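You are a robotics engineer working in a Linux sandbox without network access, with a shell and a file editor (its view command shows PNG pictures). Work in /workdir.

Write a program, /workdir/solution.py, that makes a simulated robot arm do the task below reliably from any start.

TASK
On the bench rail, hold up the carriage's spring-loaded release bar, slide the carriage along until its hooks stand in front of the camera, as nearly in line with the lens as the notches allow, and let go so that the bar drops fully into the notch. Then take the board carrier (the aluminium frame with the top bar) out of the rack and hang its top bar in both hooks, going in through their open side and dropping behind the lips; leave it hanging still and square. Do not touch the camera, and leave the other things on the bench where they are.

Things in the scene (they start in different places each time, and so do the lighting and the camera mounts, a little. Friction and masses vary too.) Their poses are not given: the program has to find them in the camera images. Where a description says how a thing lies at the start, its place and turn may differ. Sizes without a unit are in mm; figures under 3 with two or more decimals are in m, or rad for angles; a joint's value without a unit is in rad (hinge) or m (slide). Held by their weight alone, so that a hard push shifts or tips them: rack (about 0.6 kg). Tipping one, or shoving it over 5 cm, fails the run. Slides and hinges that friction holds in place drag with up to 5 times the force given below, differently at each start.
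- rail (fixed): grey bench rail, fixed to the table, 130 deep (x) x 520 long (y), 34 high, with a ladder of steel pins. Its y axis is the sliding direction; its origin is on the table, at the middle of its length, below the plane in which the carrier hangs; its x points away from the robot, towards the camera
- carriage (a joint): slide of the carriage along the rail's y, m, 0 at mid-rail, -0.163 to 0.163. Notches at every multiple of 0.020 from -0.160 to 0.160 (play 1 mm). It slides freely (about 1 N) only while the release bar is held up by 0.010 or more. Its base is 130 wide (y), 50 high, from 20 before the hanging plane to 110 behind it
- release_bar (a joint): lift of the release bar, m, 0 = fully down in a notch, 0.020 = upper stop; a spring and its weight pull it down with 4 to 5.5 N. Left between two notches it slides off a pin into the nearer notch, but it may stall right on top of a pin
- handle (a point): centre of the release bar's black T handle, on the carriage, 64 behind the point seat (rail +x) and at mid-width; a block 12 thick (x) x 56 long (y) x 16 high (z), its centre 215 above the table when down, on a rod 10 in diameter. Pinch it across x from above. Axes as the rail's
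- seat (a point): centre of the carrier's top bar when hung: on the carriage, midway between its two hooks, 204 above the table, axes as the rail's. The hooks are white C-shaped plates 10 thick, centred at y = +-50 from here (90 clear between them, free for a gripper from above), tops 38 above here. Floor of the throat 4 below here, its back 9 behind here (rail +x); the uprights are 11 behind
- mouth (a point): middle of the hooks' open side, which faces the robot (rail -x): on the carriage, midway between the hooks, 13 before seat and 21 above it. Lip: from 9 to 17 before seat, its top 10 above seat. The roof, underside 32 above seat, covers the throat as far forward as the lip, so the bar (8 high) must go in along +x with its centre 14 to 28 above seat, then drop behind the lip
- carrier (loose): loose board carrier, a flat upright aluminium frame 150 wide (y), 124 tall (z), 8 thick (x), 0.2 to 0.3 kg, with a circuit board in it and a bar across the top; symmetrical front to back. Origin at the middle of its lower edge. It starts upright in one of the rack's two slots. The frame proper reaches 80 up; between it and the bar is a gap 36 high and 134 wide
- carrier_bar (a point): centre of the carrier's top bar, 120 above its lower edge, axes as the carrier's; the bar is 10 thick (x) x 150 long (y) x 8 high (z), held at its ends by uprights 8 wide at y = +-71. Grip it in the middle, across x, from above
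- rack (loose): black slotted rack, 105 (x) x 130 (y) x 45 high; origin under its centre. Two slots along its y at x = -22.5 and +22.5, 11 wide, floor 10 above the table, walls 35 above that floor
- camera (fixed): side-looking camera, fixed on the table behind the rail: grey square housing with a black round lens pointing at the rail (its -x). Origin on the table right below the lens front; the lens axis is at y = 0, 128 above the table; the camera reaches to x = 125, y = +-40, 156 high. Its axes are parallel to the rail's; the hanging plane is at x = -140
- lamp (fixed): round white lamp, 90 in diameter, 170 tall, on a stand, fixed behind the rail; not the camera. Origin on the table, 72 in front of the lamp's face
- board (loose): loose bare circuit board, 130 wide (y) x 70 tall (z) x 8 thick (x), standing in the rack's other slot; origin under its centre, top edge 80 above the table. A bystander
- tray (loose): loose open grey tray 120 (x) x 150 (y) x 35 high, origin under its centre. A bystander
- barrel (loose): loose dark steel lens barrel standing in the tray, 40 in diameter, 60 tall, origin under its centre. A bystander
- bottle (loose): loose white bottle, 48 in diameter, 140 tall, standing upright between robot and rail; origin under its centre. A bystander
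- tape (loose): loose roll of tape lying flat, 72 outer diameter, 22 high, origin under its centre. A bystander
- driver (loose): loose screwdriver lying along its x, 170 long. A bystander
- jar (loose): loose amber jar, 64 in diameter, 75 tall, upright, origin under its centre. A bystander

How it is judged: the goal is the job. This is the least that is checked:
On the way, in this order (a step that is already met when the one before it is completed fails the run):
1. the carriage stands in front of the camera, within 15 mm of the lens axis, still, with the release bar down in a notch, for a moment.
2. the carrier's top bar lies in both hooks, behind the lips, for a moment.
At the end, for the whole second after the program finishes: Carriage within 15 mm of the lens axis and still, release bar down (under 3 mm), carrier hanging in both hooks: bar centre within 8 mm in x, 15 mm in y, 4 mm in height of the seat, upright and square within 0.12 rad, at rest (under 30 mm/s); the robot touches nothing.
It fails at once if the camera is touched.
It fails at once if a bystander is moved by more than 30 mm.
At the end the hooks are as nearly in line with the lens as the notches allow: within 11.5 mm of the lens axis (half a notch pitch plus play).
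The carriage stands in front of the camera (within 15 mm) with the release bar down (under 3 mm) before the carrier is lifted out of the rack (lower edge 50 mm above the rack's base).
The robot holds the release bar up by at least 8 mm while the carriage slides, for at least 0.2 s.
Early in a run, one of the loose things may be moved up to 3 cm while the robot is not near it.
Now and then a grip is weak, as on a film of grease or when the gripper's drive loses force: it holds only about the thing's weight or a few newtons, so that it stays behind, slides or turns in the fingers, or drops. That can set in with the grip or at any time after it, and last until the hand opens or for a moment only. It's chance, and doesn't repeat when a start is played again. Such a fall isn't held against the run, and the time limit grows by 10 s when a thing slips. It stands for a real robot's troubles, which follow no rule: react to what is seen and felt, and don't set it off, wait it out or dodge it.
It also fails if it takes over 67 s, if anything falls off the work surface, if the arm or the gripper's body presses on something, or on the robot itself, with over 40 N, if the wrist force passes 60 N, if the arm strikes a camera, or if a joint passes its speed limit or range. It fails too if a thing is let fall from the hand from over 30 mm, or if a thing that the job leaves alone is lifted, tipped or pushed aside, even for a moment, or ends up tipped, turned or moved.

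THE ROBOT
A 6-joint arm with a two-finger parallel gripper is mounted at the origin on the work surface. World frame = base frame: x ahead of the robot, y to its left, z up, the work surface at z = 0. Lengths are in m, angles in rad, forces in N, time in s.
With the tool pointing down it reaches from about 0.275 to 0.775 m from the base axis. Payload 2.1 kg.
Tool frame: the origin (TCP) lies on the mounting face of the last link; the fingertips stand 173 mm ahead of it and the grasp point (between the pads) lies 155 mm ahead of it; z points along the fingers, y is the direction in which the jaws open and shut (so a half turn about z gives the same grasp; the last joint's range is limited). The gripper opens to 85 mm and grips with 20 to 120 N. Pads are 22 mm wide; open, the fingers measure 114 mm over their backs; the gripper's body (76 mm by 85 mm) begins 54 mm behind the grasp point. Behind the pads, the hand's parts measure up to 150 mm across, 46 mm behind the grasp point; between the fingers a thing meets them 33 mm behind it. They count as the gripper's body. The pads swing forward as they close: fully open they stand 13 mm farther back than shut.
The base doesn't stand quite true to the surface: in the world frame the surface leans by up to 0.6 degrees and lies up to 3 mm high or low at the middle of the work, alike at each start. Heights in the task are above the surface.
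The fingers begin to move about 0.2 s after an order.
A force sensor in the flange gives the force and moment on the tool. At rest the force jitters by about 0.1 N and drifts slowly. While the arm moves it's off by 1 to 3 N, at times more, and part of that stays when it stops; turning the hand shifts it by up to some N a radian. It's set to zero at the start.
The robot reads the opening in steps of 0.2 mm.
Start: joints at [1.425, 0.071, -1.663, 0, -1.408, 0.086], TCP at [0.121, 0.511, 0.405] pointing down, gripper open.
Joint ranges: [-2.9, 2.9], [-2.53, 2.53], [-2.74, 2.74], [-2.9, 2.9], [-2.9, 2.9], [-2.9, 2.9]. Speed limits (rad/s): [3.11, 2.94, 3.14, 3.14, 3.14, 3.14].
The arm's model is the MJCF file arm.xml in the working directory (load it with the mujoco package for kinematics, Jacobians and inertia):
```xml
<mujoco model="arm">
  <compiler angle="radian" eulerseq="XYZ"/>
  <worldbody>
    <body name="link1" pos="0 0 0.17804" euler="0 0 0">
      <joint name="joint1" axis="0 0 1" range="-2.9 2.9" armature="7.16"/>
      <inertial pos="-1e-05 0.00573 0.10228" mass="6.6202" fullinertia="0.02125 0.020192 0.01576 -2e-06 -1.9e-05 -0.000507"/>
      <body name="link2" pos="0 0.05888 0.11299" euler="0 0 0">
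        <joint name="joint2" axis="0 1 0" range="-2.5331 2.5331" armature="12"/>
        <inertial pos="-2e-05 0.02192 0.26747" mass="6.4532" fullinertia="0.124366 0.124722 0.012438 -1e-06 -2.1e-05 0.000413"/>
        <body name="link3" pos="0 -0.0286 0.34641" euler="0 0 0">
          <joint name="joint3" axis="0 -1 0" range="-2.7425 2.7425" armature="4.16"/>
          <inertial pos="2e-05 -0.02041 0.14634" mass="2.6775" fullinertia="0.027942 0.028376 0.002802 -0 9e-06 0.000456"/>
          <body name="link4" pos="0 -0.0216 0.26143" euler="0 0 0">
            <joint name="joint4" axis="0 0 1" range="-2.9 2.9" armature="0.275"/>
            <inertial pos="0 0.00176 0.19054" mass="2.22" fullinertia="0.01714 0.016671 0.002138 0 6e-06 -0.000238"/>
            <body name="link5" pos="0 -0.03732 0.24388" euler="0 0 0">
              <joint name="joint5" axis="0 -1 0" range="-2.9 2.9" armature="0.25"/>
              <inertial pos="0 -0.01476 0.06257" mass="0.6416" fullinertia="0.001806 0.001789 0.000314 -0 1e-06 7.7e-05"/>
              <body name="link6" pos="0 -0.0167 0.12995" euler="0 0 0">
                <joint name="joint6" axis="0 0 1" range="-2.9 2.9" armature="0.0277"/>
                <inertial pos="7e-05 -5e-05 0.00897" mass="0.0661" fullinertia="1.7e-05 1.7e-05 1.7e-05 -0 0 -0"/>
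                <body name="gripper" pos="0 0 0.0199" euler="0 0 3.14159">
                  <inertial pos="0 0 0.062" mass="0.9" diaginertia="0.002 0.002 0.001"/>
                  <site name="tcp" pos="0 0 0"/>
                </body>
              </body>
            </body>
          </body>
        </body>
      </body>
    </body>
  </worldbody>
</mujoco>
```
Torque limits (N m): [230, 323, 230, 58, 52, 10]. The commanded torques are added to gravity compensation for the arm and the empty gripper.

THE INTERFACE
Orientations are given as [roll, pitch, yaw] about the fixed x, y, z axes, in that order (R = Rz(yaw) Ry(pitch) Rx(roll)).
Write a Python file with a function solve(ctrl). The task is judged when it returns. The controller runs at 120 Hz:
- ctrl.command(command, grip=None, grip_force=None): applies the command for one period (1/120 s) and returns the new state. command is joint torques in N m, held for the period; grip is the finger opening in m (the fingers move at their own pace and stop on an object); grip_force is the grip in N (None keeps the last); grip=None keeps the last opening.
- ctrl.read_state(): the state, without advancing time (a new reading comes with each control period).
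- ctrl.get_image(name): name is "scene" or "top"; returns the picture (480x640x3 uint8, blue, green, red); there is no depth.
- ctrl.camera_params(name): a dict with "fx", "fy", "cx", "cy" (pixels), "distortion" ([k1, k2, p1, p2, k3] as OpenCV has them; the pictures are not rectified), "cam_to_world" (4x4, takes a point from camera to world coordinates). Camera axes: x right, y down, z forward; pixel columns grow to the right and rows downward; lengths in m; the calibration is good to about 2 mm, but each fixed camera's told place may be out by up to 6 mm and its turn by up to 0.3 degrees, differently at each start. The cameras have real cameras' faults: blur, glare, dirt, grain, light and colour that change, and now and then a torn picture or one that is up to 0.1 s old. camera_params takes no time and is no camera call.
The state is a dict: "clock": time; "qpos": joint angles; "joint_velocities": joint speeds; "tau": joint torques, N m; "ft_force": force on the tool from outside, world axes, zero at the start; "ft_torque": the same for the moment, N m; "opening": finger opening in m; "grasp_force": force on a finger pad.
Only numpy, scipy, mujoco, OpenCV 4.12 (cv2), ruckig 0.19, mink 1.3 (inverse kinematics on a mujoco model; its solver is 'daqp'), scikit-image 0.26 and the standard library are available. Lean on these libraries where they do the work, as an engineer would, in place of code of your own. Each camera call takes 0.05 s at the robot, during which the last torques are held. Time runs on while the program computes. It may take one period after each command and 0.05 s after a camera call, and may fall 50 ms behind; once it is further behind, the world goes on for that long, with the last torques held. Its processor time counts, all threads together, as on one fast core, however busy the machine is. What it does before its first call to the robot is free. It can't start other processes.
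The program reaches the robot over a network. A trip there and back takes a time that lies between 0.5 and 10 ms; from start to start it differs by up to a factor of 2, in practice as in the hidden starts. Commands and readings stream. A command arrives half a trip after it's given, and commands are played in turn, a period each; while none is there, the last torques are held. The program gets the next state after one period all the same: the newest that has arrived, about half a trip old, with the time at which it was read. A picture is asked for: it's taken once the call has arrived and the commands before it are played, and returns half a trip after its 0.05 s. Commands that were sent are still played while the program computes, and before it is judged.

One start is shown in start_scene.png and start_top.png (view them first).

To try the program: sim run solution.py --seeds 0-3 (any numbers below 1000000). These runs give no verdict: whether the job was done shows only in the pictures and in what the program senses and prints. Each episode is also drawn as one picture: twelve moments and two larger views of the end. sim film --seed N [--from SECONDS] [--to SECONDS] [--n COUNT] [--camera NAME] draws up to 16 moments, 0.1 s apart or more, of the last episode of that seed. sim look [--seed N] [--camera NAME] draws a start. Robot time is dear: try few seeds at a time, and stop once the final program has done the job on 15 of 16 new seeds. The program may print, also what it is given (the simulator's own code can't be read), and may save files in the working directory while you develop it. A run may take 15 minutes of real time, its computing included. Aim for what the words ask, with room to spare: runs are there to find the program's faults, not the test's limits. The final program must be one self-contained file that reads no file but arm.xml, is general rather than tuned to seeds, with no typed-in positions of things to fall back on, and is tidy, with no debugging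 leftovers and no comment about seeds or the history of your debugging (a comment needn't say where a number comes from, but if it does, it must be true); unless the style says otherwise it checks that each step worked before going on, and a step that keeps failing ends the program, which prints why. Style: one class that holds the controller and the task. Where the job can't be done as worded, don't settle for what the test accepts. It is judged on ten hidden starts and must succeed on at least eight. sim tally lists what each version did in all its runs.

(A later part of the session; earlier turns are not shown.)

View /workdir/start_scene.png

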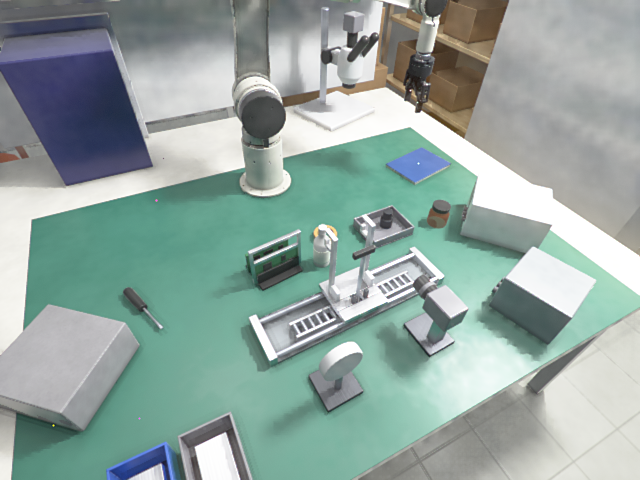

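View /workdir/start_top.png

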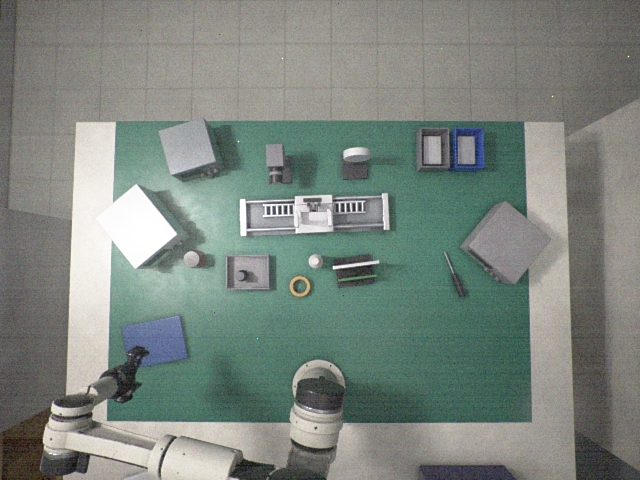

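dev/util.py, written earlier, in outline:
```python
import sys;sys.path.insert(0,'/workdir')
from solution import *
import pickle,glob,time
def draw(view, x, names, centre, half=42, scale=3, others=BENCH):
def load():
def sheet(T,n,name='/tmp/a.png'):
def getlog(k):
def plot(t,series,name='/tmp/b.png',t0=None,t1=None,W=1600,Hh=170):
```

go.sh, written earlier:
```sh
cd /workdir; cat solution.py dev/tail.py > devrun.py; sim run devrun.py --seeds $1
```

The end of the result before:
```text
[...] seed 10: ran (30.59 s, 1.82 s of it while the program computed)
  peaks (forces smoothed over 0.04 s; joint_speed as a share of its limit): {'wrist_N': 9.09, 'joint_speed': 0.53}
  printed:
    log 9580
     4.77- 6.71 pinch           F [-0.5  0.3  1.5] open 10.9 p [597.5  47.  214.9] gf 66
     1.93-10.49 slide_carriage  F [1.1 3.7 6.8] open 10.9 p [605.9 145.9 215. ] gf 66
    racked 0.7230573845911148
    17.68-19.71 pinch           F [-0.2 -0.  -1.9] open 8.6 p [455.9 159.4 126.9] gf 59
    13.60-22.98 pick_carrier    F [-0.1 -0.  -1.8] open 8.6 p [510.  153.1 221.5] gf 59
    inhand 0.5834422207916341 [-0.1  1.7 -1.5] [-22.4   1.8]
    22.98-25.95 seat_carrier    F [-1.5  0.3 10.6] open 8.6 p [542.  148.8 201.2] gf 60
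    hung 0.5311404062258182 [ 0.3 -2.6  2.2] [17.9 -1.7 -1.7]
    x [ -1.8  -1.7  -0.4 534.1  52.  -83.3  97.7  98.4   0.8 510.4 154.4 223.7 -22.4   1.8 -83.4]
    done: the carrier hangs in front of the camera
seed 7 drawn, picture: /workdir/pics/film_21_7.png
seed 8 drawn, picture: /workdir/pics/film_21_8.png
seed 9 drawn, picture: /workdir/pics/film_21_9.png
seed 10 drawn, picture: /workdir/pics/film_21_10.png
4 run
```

```bash
cd /workdir; echo move rise look open_jaws carry survey correct_by_handle stand_back hung hang_carrier place_carriage reach_down pinch > dev/quiet; bash go.sh 16-23 | grep -v -e drawn
```

```text
seed 16: ran (39.18 s, 2.04 s of it while the program computed)
  peaks (forces smoothed over 0.04 s; joint_speed as a share of its limit): {'wrist_N': 11.2, 'joint_speed': 0.57}
  printed:
    log 1014
     1.68- 9.58 slide_carriage  F [-2.1 -3.6  8.8] open 10.9 p [584.7 144.7 213.6] gf 67
    racked 0.6549614791346647
    12.68-19.15 pick_carrier    F [-0.2  0.5 -0.6] open 9.7 p [392.3 182.4 145. ] gf 6
    setback: the carrier did not come up with the hand
    hung 0.29545228930057715 [-1.7 11.1 14.3] [-321.1   -8.3  -13.8]
    racked 0.6651344516073694
    22.27-31.64 pick_carrier    F [ 0.1  0.  -2.4] open 8.6 p [488.8 148.9 220.2] gf 59
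    inhand 0.41987488128188977 [-0.   0.5 -1.2] [-2.1  1.1]
    31.64-34.58 seat_carrier    F [-2.1 -0.2 11.9] open 8.6 p [520.9 147.3 199.4] gf 60
    hung 0.5795640702097716 [ 0.6 -1.2 -0.1] [ 2.2 -9.2  1.5]
    x [ -1.2  -1.1  -1.7 518.8  86.2 -36.7  63.7  61.2  -0.1 489.1 149.1 223.9  -2.1   1.1 -36.7]
    done: the carrier hangs in front of the camera
seed 17: ran (32.13 s, 1.75 s of it while the program computed)
  peaks (forces smoothed over 0.04 s; joint_speed as a share of its limit): {'wrist_N': 9.86, 'joint_speed': 0.7}
  printed:
    log 2625
     1.91-10.93 slide_carriage  F [ 1.  -3.9  6.1] open 10.9 p [603.5  49.3 215.2] gf 66
    racked 0.8028934178626712
    14.12-24.38 pick_carrier    F [-0.1 -0.2 -3.1] open 8.6 p [507.1  51.8 221.6] gf 59
    inhand 0.5898042627154243 [ 0.1 -1.1 -1.1] [20.2  2.5]
    24.38-27.33 seat_carrier    F [-2.2 -0.4 12.6] open 8.6 p [539.2  52.  201.2] gf 60
    hung 0.6270601189257292 [0.  0.3 0.8] [-2.4 -1.1 18.4]
    x [ -1.3  -2.3  -0.5 536.3 -69.9 -27.8 125.5 120.6  -0.5 507.7  50.5 224.1  20.2   2.5 -27.5]
    done: the carrier hangs in front of the camera
seed 18: ran (31.83 s, 1.27 s of it while the program computed)
  peaks (forces smoothed over 0.04 s; joint_speed as a share of its limit): {'wrist_N': 7.95, 'joint_speed': 0.98}
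  printed:
    log 8413
     1.67-10.33 slide_carriage  F [-1.7 -3.3  2.1] open 10.9 p [ 587.4 -116.5  213.3] gf 66
    racked 0.6859687345230716
    13.68-24.02 pick_carrier    F [-0.1 -0.6 -2.6] open 8.6 p [ 491.3 -106.6  220.8] gf 59
    inhand 0.6600144114655587 [ 0.1 -1.1 -0.4] [12.6  0.6]
    24.02-26.90 seat_carrier    F [-1.7  2.2 11.2] open 8.6 p [ 523.2 -108.6  199.8] gf 60
    hung 0.4853682526895074 [-1.4  0.4 -0. ] [  4.7  -5.2 -13. ]
    x [   0.5   -0.7   -1.3  533.4  -11.  -102.6  -93.3  -99.1    0.4  491.4 -107.7  224.8   12.6    0.6 -102.9]
    done: the carrier hangs in front of the camera
seed 19: ran (32.11 s, 1.99 s of it while the program computed)
  peaks (forces smoothed over 0.04 s; joint_speed as a share of its limit): {'wrist_N': 9.26, 'joint_speed': 0.96}
  printed:
    log 7796
     1.84- 9.94 slide_carriage  F [ 0.7 -3.9  7.5] open 10.9 p [558.2 188.  213.7] gf 67
    racked 0.7448277445996347
    12.97-24.18 pick_carrier    F [ 0.1  0.  -2.6] open 8.6 p [462.1 197.9 220.8] gf 60
    inhand 0.5979371709236014 [-0.  -1.9 -1.5] [11.  -0.7]
    24.18-27.04 seat_carrier    F [-2.1 -0.7 12. ] open 8.6 p [494.2 196.3 201.2] gf 61
    hung 0.5549408291799283 [ 0.4 27.2  1.5] [ -2.6 -10.2  36.3]
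    racked 0.29951384261953257
    x [  -0.7    0.9   -1.3  485.6  113.6 -101.6   87.8   81.1   -0.2  464.  -127.   130.    -0.1   -9.2 1406.9]
    giving up: the carrier is not to be seen standing in the rack
seed 20: ran (32.5 s, 1.48 s of it while the program computed)
  peaks (forces smoothed over 0.04 s; joint_speed as a share of its limit): {'wrist_N': 8.61, 'joint_speed': 0.87}
  printed:
    log 5453
     1.82-10.84 slide_carriage  F [1.7 4.1 6. ] open 10.9 p [ 591.6 -128.7  214.7] gf 67
    racked 0.7464976610950811
    14.22-24.65 pick_carrier    F [-1.1 -0.2 -2.3] open 9.0 p [ 495.2 -128.7  221.5] gf 43
    inhand 0.5459295667327028 [ 0.  -0.6 -0.9] [6.3 1.3]
    24.65-27.55 seat_carrier    F [0.1 0.6 4.6] open 9.0 p [ 527.3 -128.   201.1] gf 43
    hung 0.6168015487065656 [ 0.2  0.2 -0. ] [-2.  -5.8  7.2]
    x [   0.4   -1.4   -0.6  527.3   12.1    2.  -141.9 -140.5    1.4  495.6 -129.1  224.3    6.3    1.3    1.9]
    done: the carrier hangs in front of the camera
seed 21: ran (30.87 s, 1.48 s of it while the program computed)
  peaks (forces smoothed over 0.04 s; joint_speed as a share of its limit): {'wrist_N': 9.54, 'joint_speed': 0.84}
  printed:
    log 0915
     1.90-10.00 slide_carriage  F [-2.9 -3.7 -1. ] open 10.7 p [563.3 -81.6 215.5] gf 65
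    racked 0.5401008481748637
    13.29-23.12 pick_carrier    F [ 0.5 -0.3 -3.1] open 8.6 p [467.6 -72.5 222.3] gf 59
    inhand 0.39688914182802265 [0. 0. 0.] [6.1 2.5]
    23.12-25.98 seat_carrier    F [-1.8  1.8 11.9] open 8.6 p [499.6 -75.9 201.6] gf 60
    hung 0.6121652407312648 [ 1.3 -1.6 -1.4] [-10.  -13.2  24.8]
    x [  0.9  -2.5   0.3 505.9 -16.2 -99.1 -52.6 -59.6  -0.5 468.2 -73.6 220.9   6.1   2.5 -99.1]
    done: the carrier hangs in front of the camera
seed 22: ran (31.19 s, 1.62 s of it while the program computed)
  peaks (forces smoothed over 0.04 s; joint_speed as a share of its limit): {'wrist_N': 8.78, 'joint_speed': 0.75}
  printed:
    log 8165
     1.88- 9.50 slide_carriage  F [0.3 5.7 2.9] open 10.9 p [628.   23.1 214.6] gf 66
    racked 0.7320745642461257
    12.75-23.02 pick_carrier    F [ 1.  -0.3 -2.6] open 8.6 p [532.   19.5 221.8] gf 60
    inhand 0.5503067035586041 [-0.  -0.4  0.3] [-5.  -1.6]
    23.02-25.82 seat_carrier    F [-1.8  2.2 11.2] open 8.6 p [564.   20.9 201.4] gf 61
    hung 0.6467567443592499 [-0.8 -0.2 -3.5] [-1.8 -4.9 13. ]
    x [  0.8   1.5  -0.3 562.2  61.3  35.  -49.6 -40.5  -0.9 531.7  19.4 225.5  -5.   -1.6  35.1]
    done: the carrier hangs in front of the camera
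seed 23: ran (31.32 s, 1.57 s of it while the program computed)
  peaks (forces smoothed over 0.04 s; joint_speed as a share of its limit): {'wrist_N': 8.4, 'joint_speed': 0.8}
  printed:
    log 8848
     1.91- 9.99 slide_carriage  F [2.2 5.4 2.9] open 10.9 p [ 622.4 -110.6  214.7] gf 66
    racked 0.752074048773623
    13.36-23.68 pick_carrier    F [ 0.2  0.3 -2.7] open 8.4 p [ 526.8 -100.9  221.8] gf 63
    inhand 0.5864403248158687 [ 0.  -0.1 -1.1] [ 9.1 -1.7]
    23.68-26.31 seat_carrier    F [-2.   1.7 11.5] open 8.4 p [ 558.7 -104.   205.7] gf 64
    hung 0.6275989171201799 [-0.6  0.4 -1.9] [ -5.9 -17.5   3.1]
    x [   3.6    1.4    0.   564.1  -43.2  -95.6  -63.7  -60.3    2.1  526.5 -100.2  224.1    9.1   -1.7  -95.5]
    done: the carrier hangs in front of the camera
8 run
```

```bash
cd /workdir/dev; python - <<'E'
from util import *
ims=[]
for k,t0,t1 in (('1014',16,21),('5453',17,28),('8848',17,27)):
    L=getlog(k);plot(L['t'],[(k+' F',L['F']),('M',L['M']),('open',np.minimum(L['op']*1e3,12)),('gf',L['gf']),('z',L['p'][:,2]*1e3)],t0=t0,t1=t1,Hh=100);ims.append(cv2.imread('/tmp/b.png'))
cv2.imwrite('/tmp/b.png',np.vstack(ims))
L=getlog('8413');print(abs(L['qd']).max(0))
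T=[]
L=getlog('7796');t,V,x,h=L['views'][-1];seat=body_frames(x)['carriage']@frame(SEAT);y,_=find_carrier_near(V,x,seat,.003)
T+=[draw(v,y,['carrier'],seat[:3,3]-[0,0,.04],50,5) for v in V]
L=getlog('0915');t,V,x,h=L['views'][1];y,_=find_racked_carrier(V,find_carriage(V,x))
T+=[draw(v,y,['carrier'],body_frames(y)['carrier'][:3,3]-[0,0,.04],50,5) for v in V]
for k in('0915','1014','8848','5453'):
  L=getlog(k);t,V,x,h=L['views'][-2];y=L['x'];T+=[draw(v,y,['carrier'],body_frames(y)['carrier'][:3,3]-[0,0,.04],50,5) for v in V]
sheet(T,4)
E
```

View /tmp/a.png

View /tmp/b.png

```text
[3.  1.8 1.4 0.1 0.6 2.9]
```

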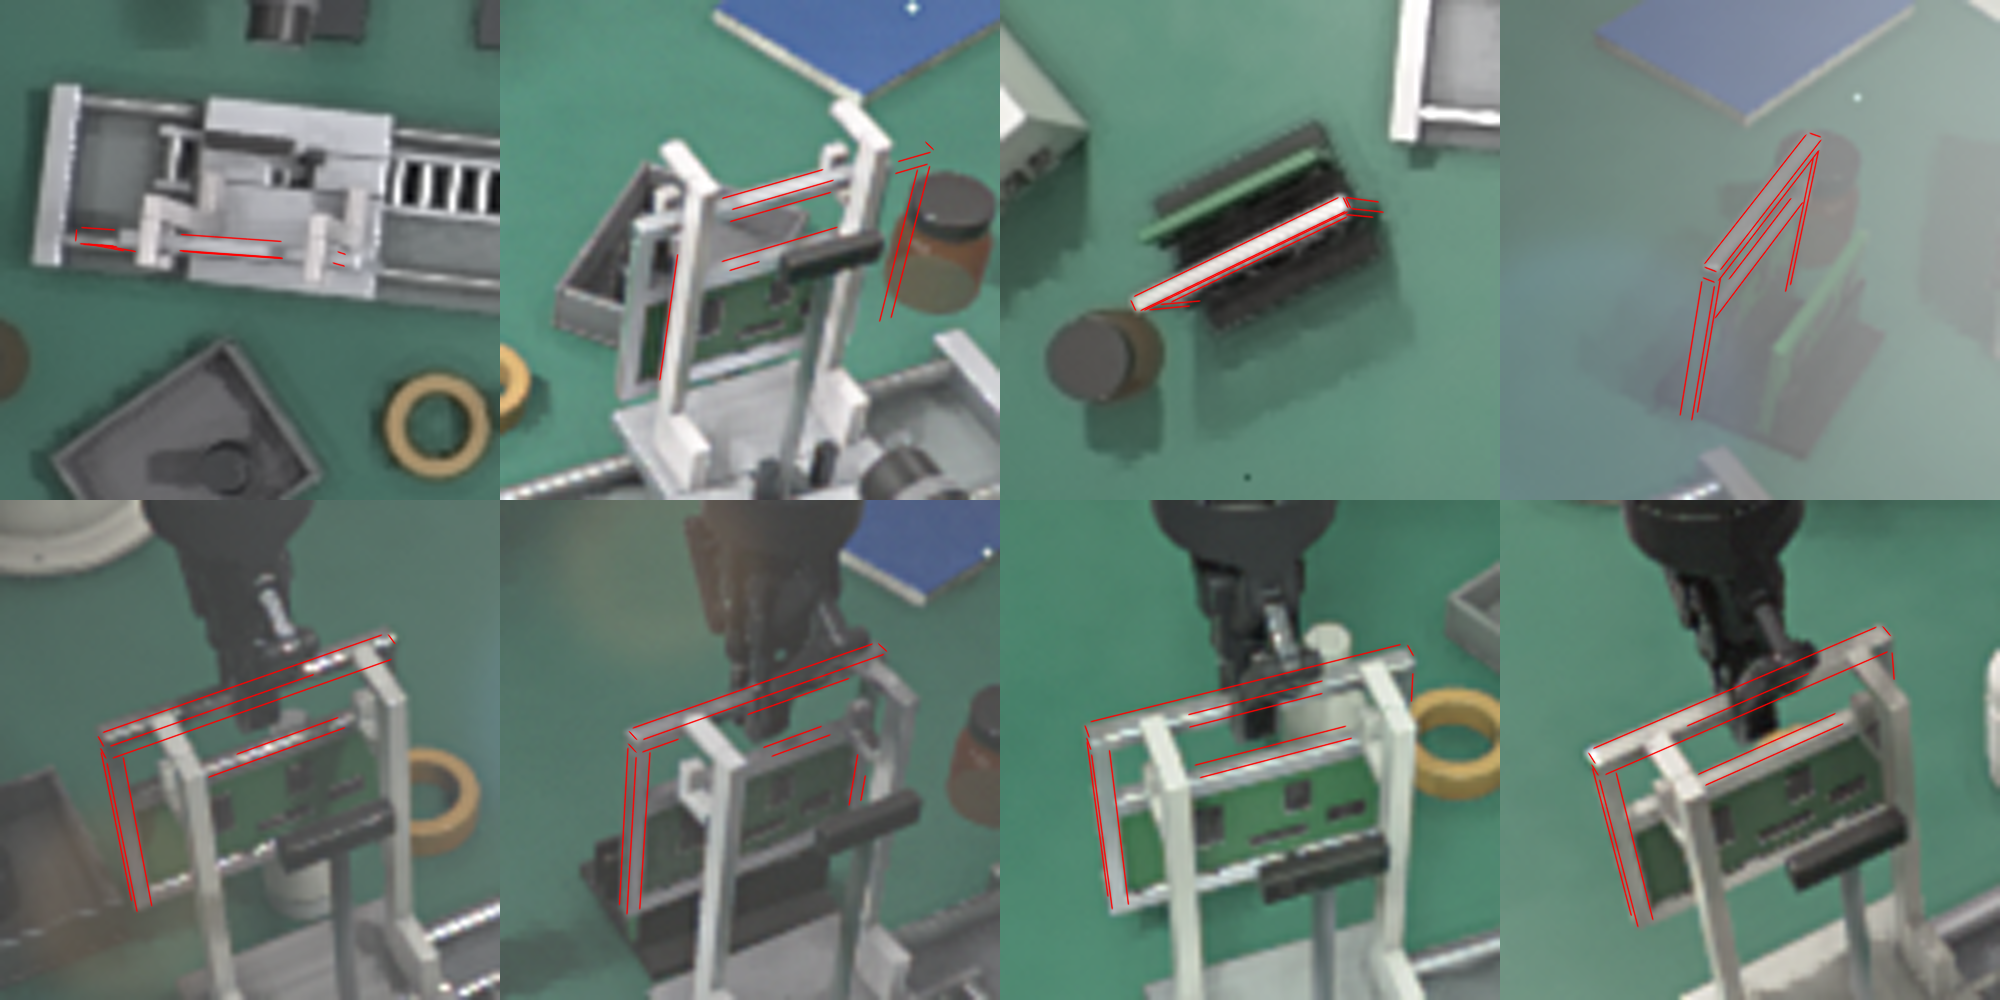

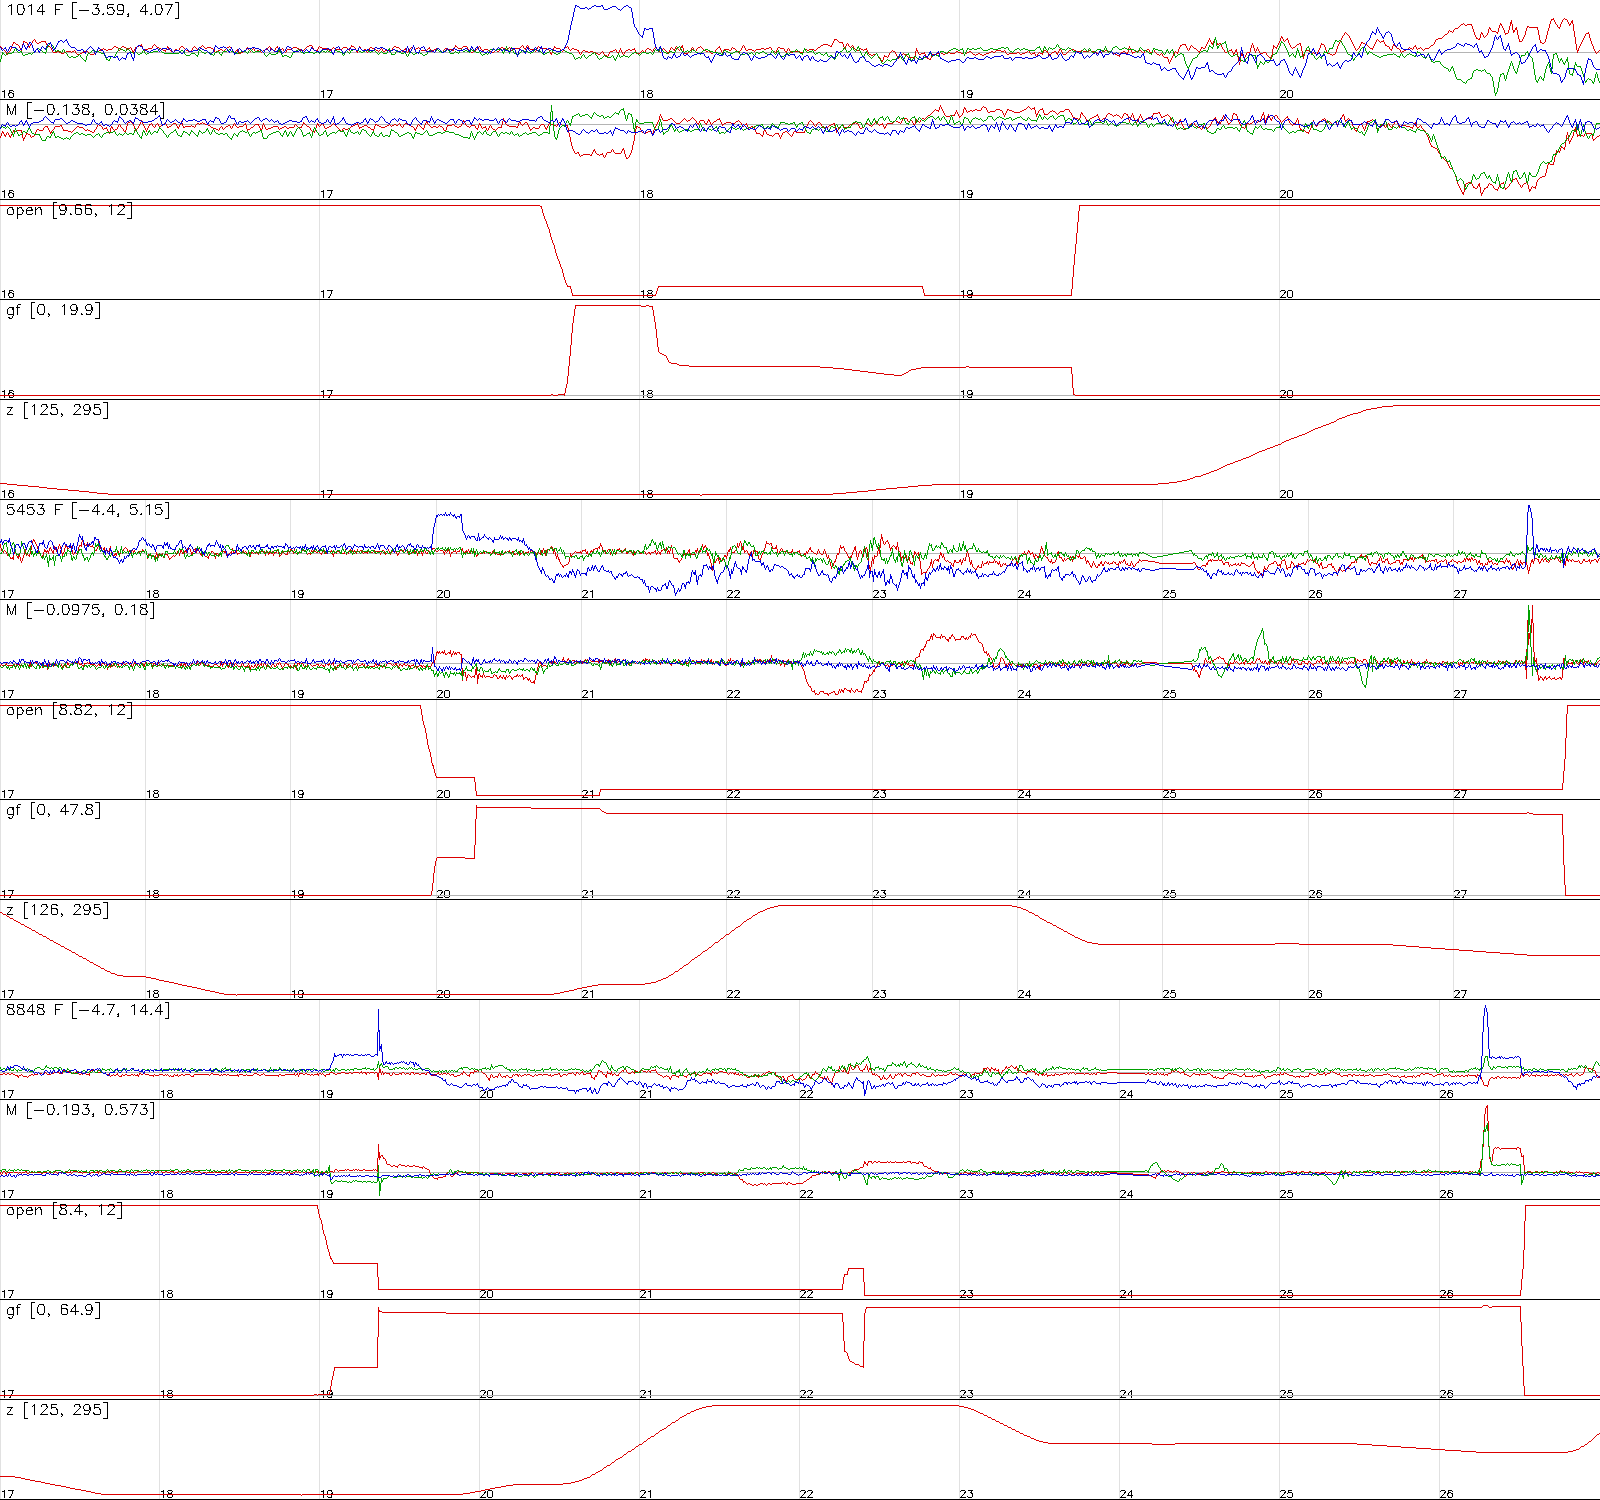

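```bash
cd /workdir/dev; python - <<'E'
from util import *
import os
acc=[];acc2=[]
for f in glob.glob('../logs/*.pkl'):
    k=os.path.basename(f)[:4]
    if k=='8120':continue
    L=getlog(k);t,V,x,h=L['views'][-2];x=L['x']
    P=frame(h[:3,3]+[0,0,.003],heading(body_frames(x)['rail'])*UP)@frame((.004,0,-.06),(0,np.pi/2,0))
    acc.append(overhead(V[0],x,V[0]['image'],P,(.08,.1),.00025)[0])
    t,V,x,h=L['views'][-1]
    P=body_frames(x)['carriage']@frame(SEAT)@frame((.004,0,-.06),(0,np.pi/2,0))
    acc2.append(overhead(V[1],x,V[1]['image'],P,(.08,.1),.00025)[0])
o=[]
for a in(acc,acc2):
    m=np.mean(a,0).clip(0,255).astype('uint8')
    for z in range(0,-130,-10):
        r=(20-z)*4;cv2.line(m,(60,r),(100,r),(0,0,255));cv2.putText(m,str(z),(10,r+4),0,.5,(0,0,255))
    for y in range(-80,81,10):cv2.line(m,(400+4*y,600),(400+4*y,640),(0,0,255))
    o.append(m)
cv2.imwrite('/tmp/a.png',np.hstack(o))
E
```

View /tmp/a.png

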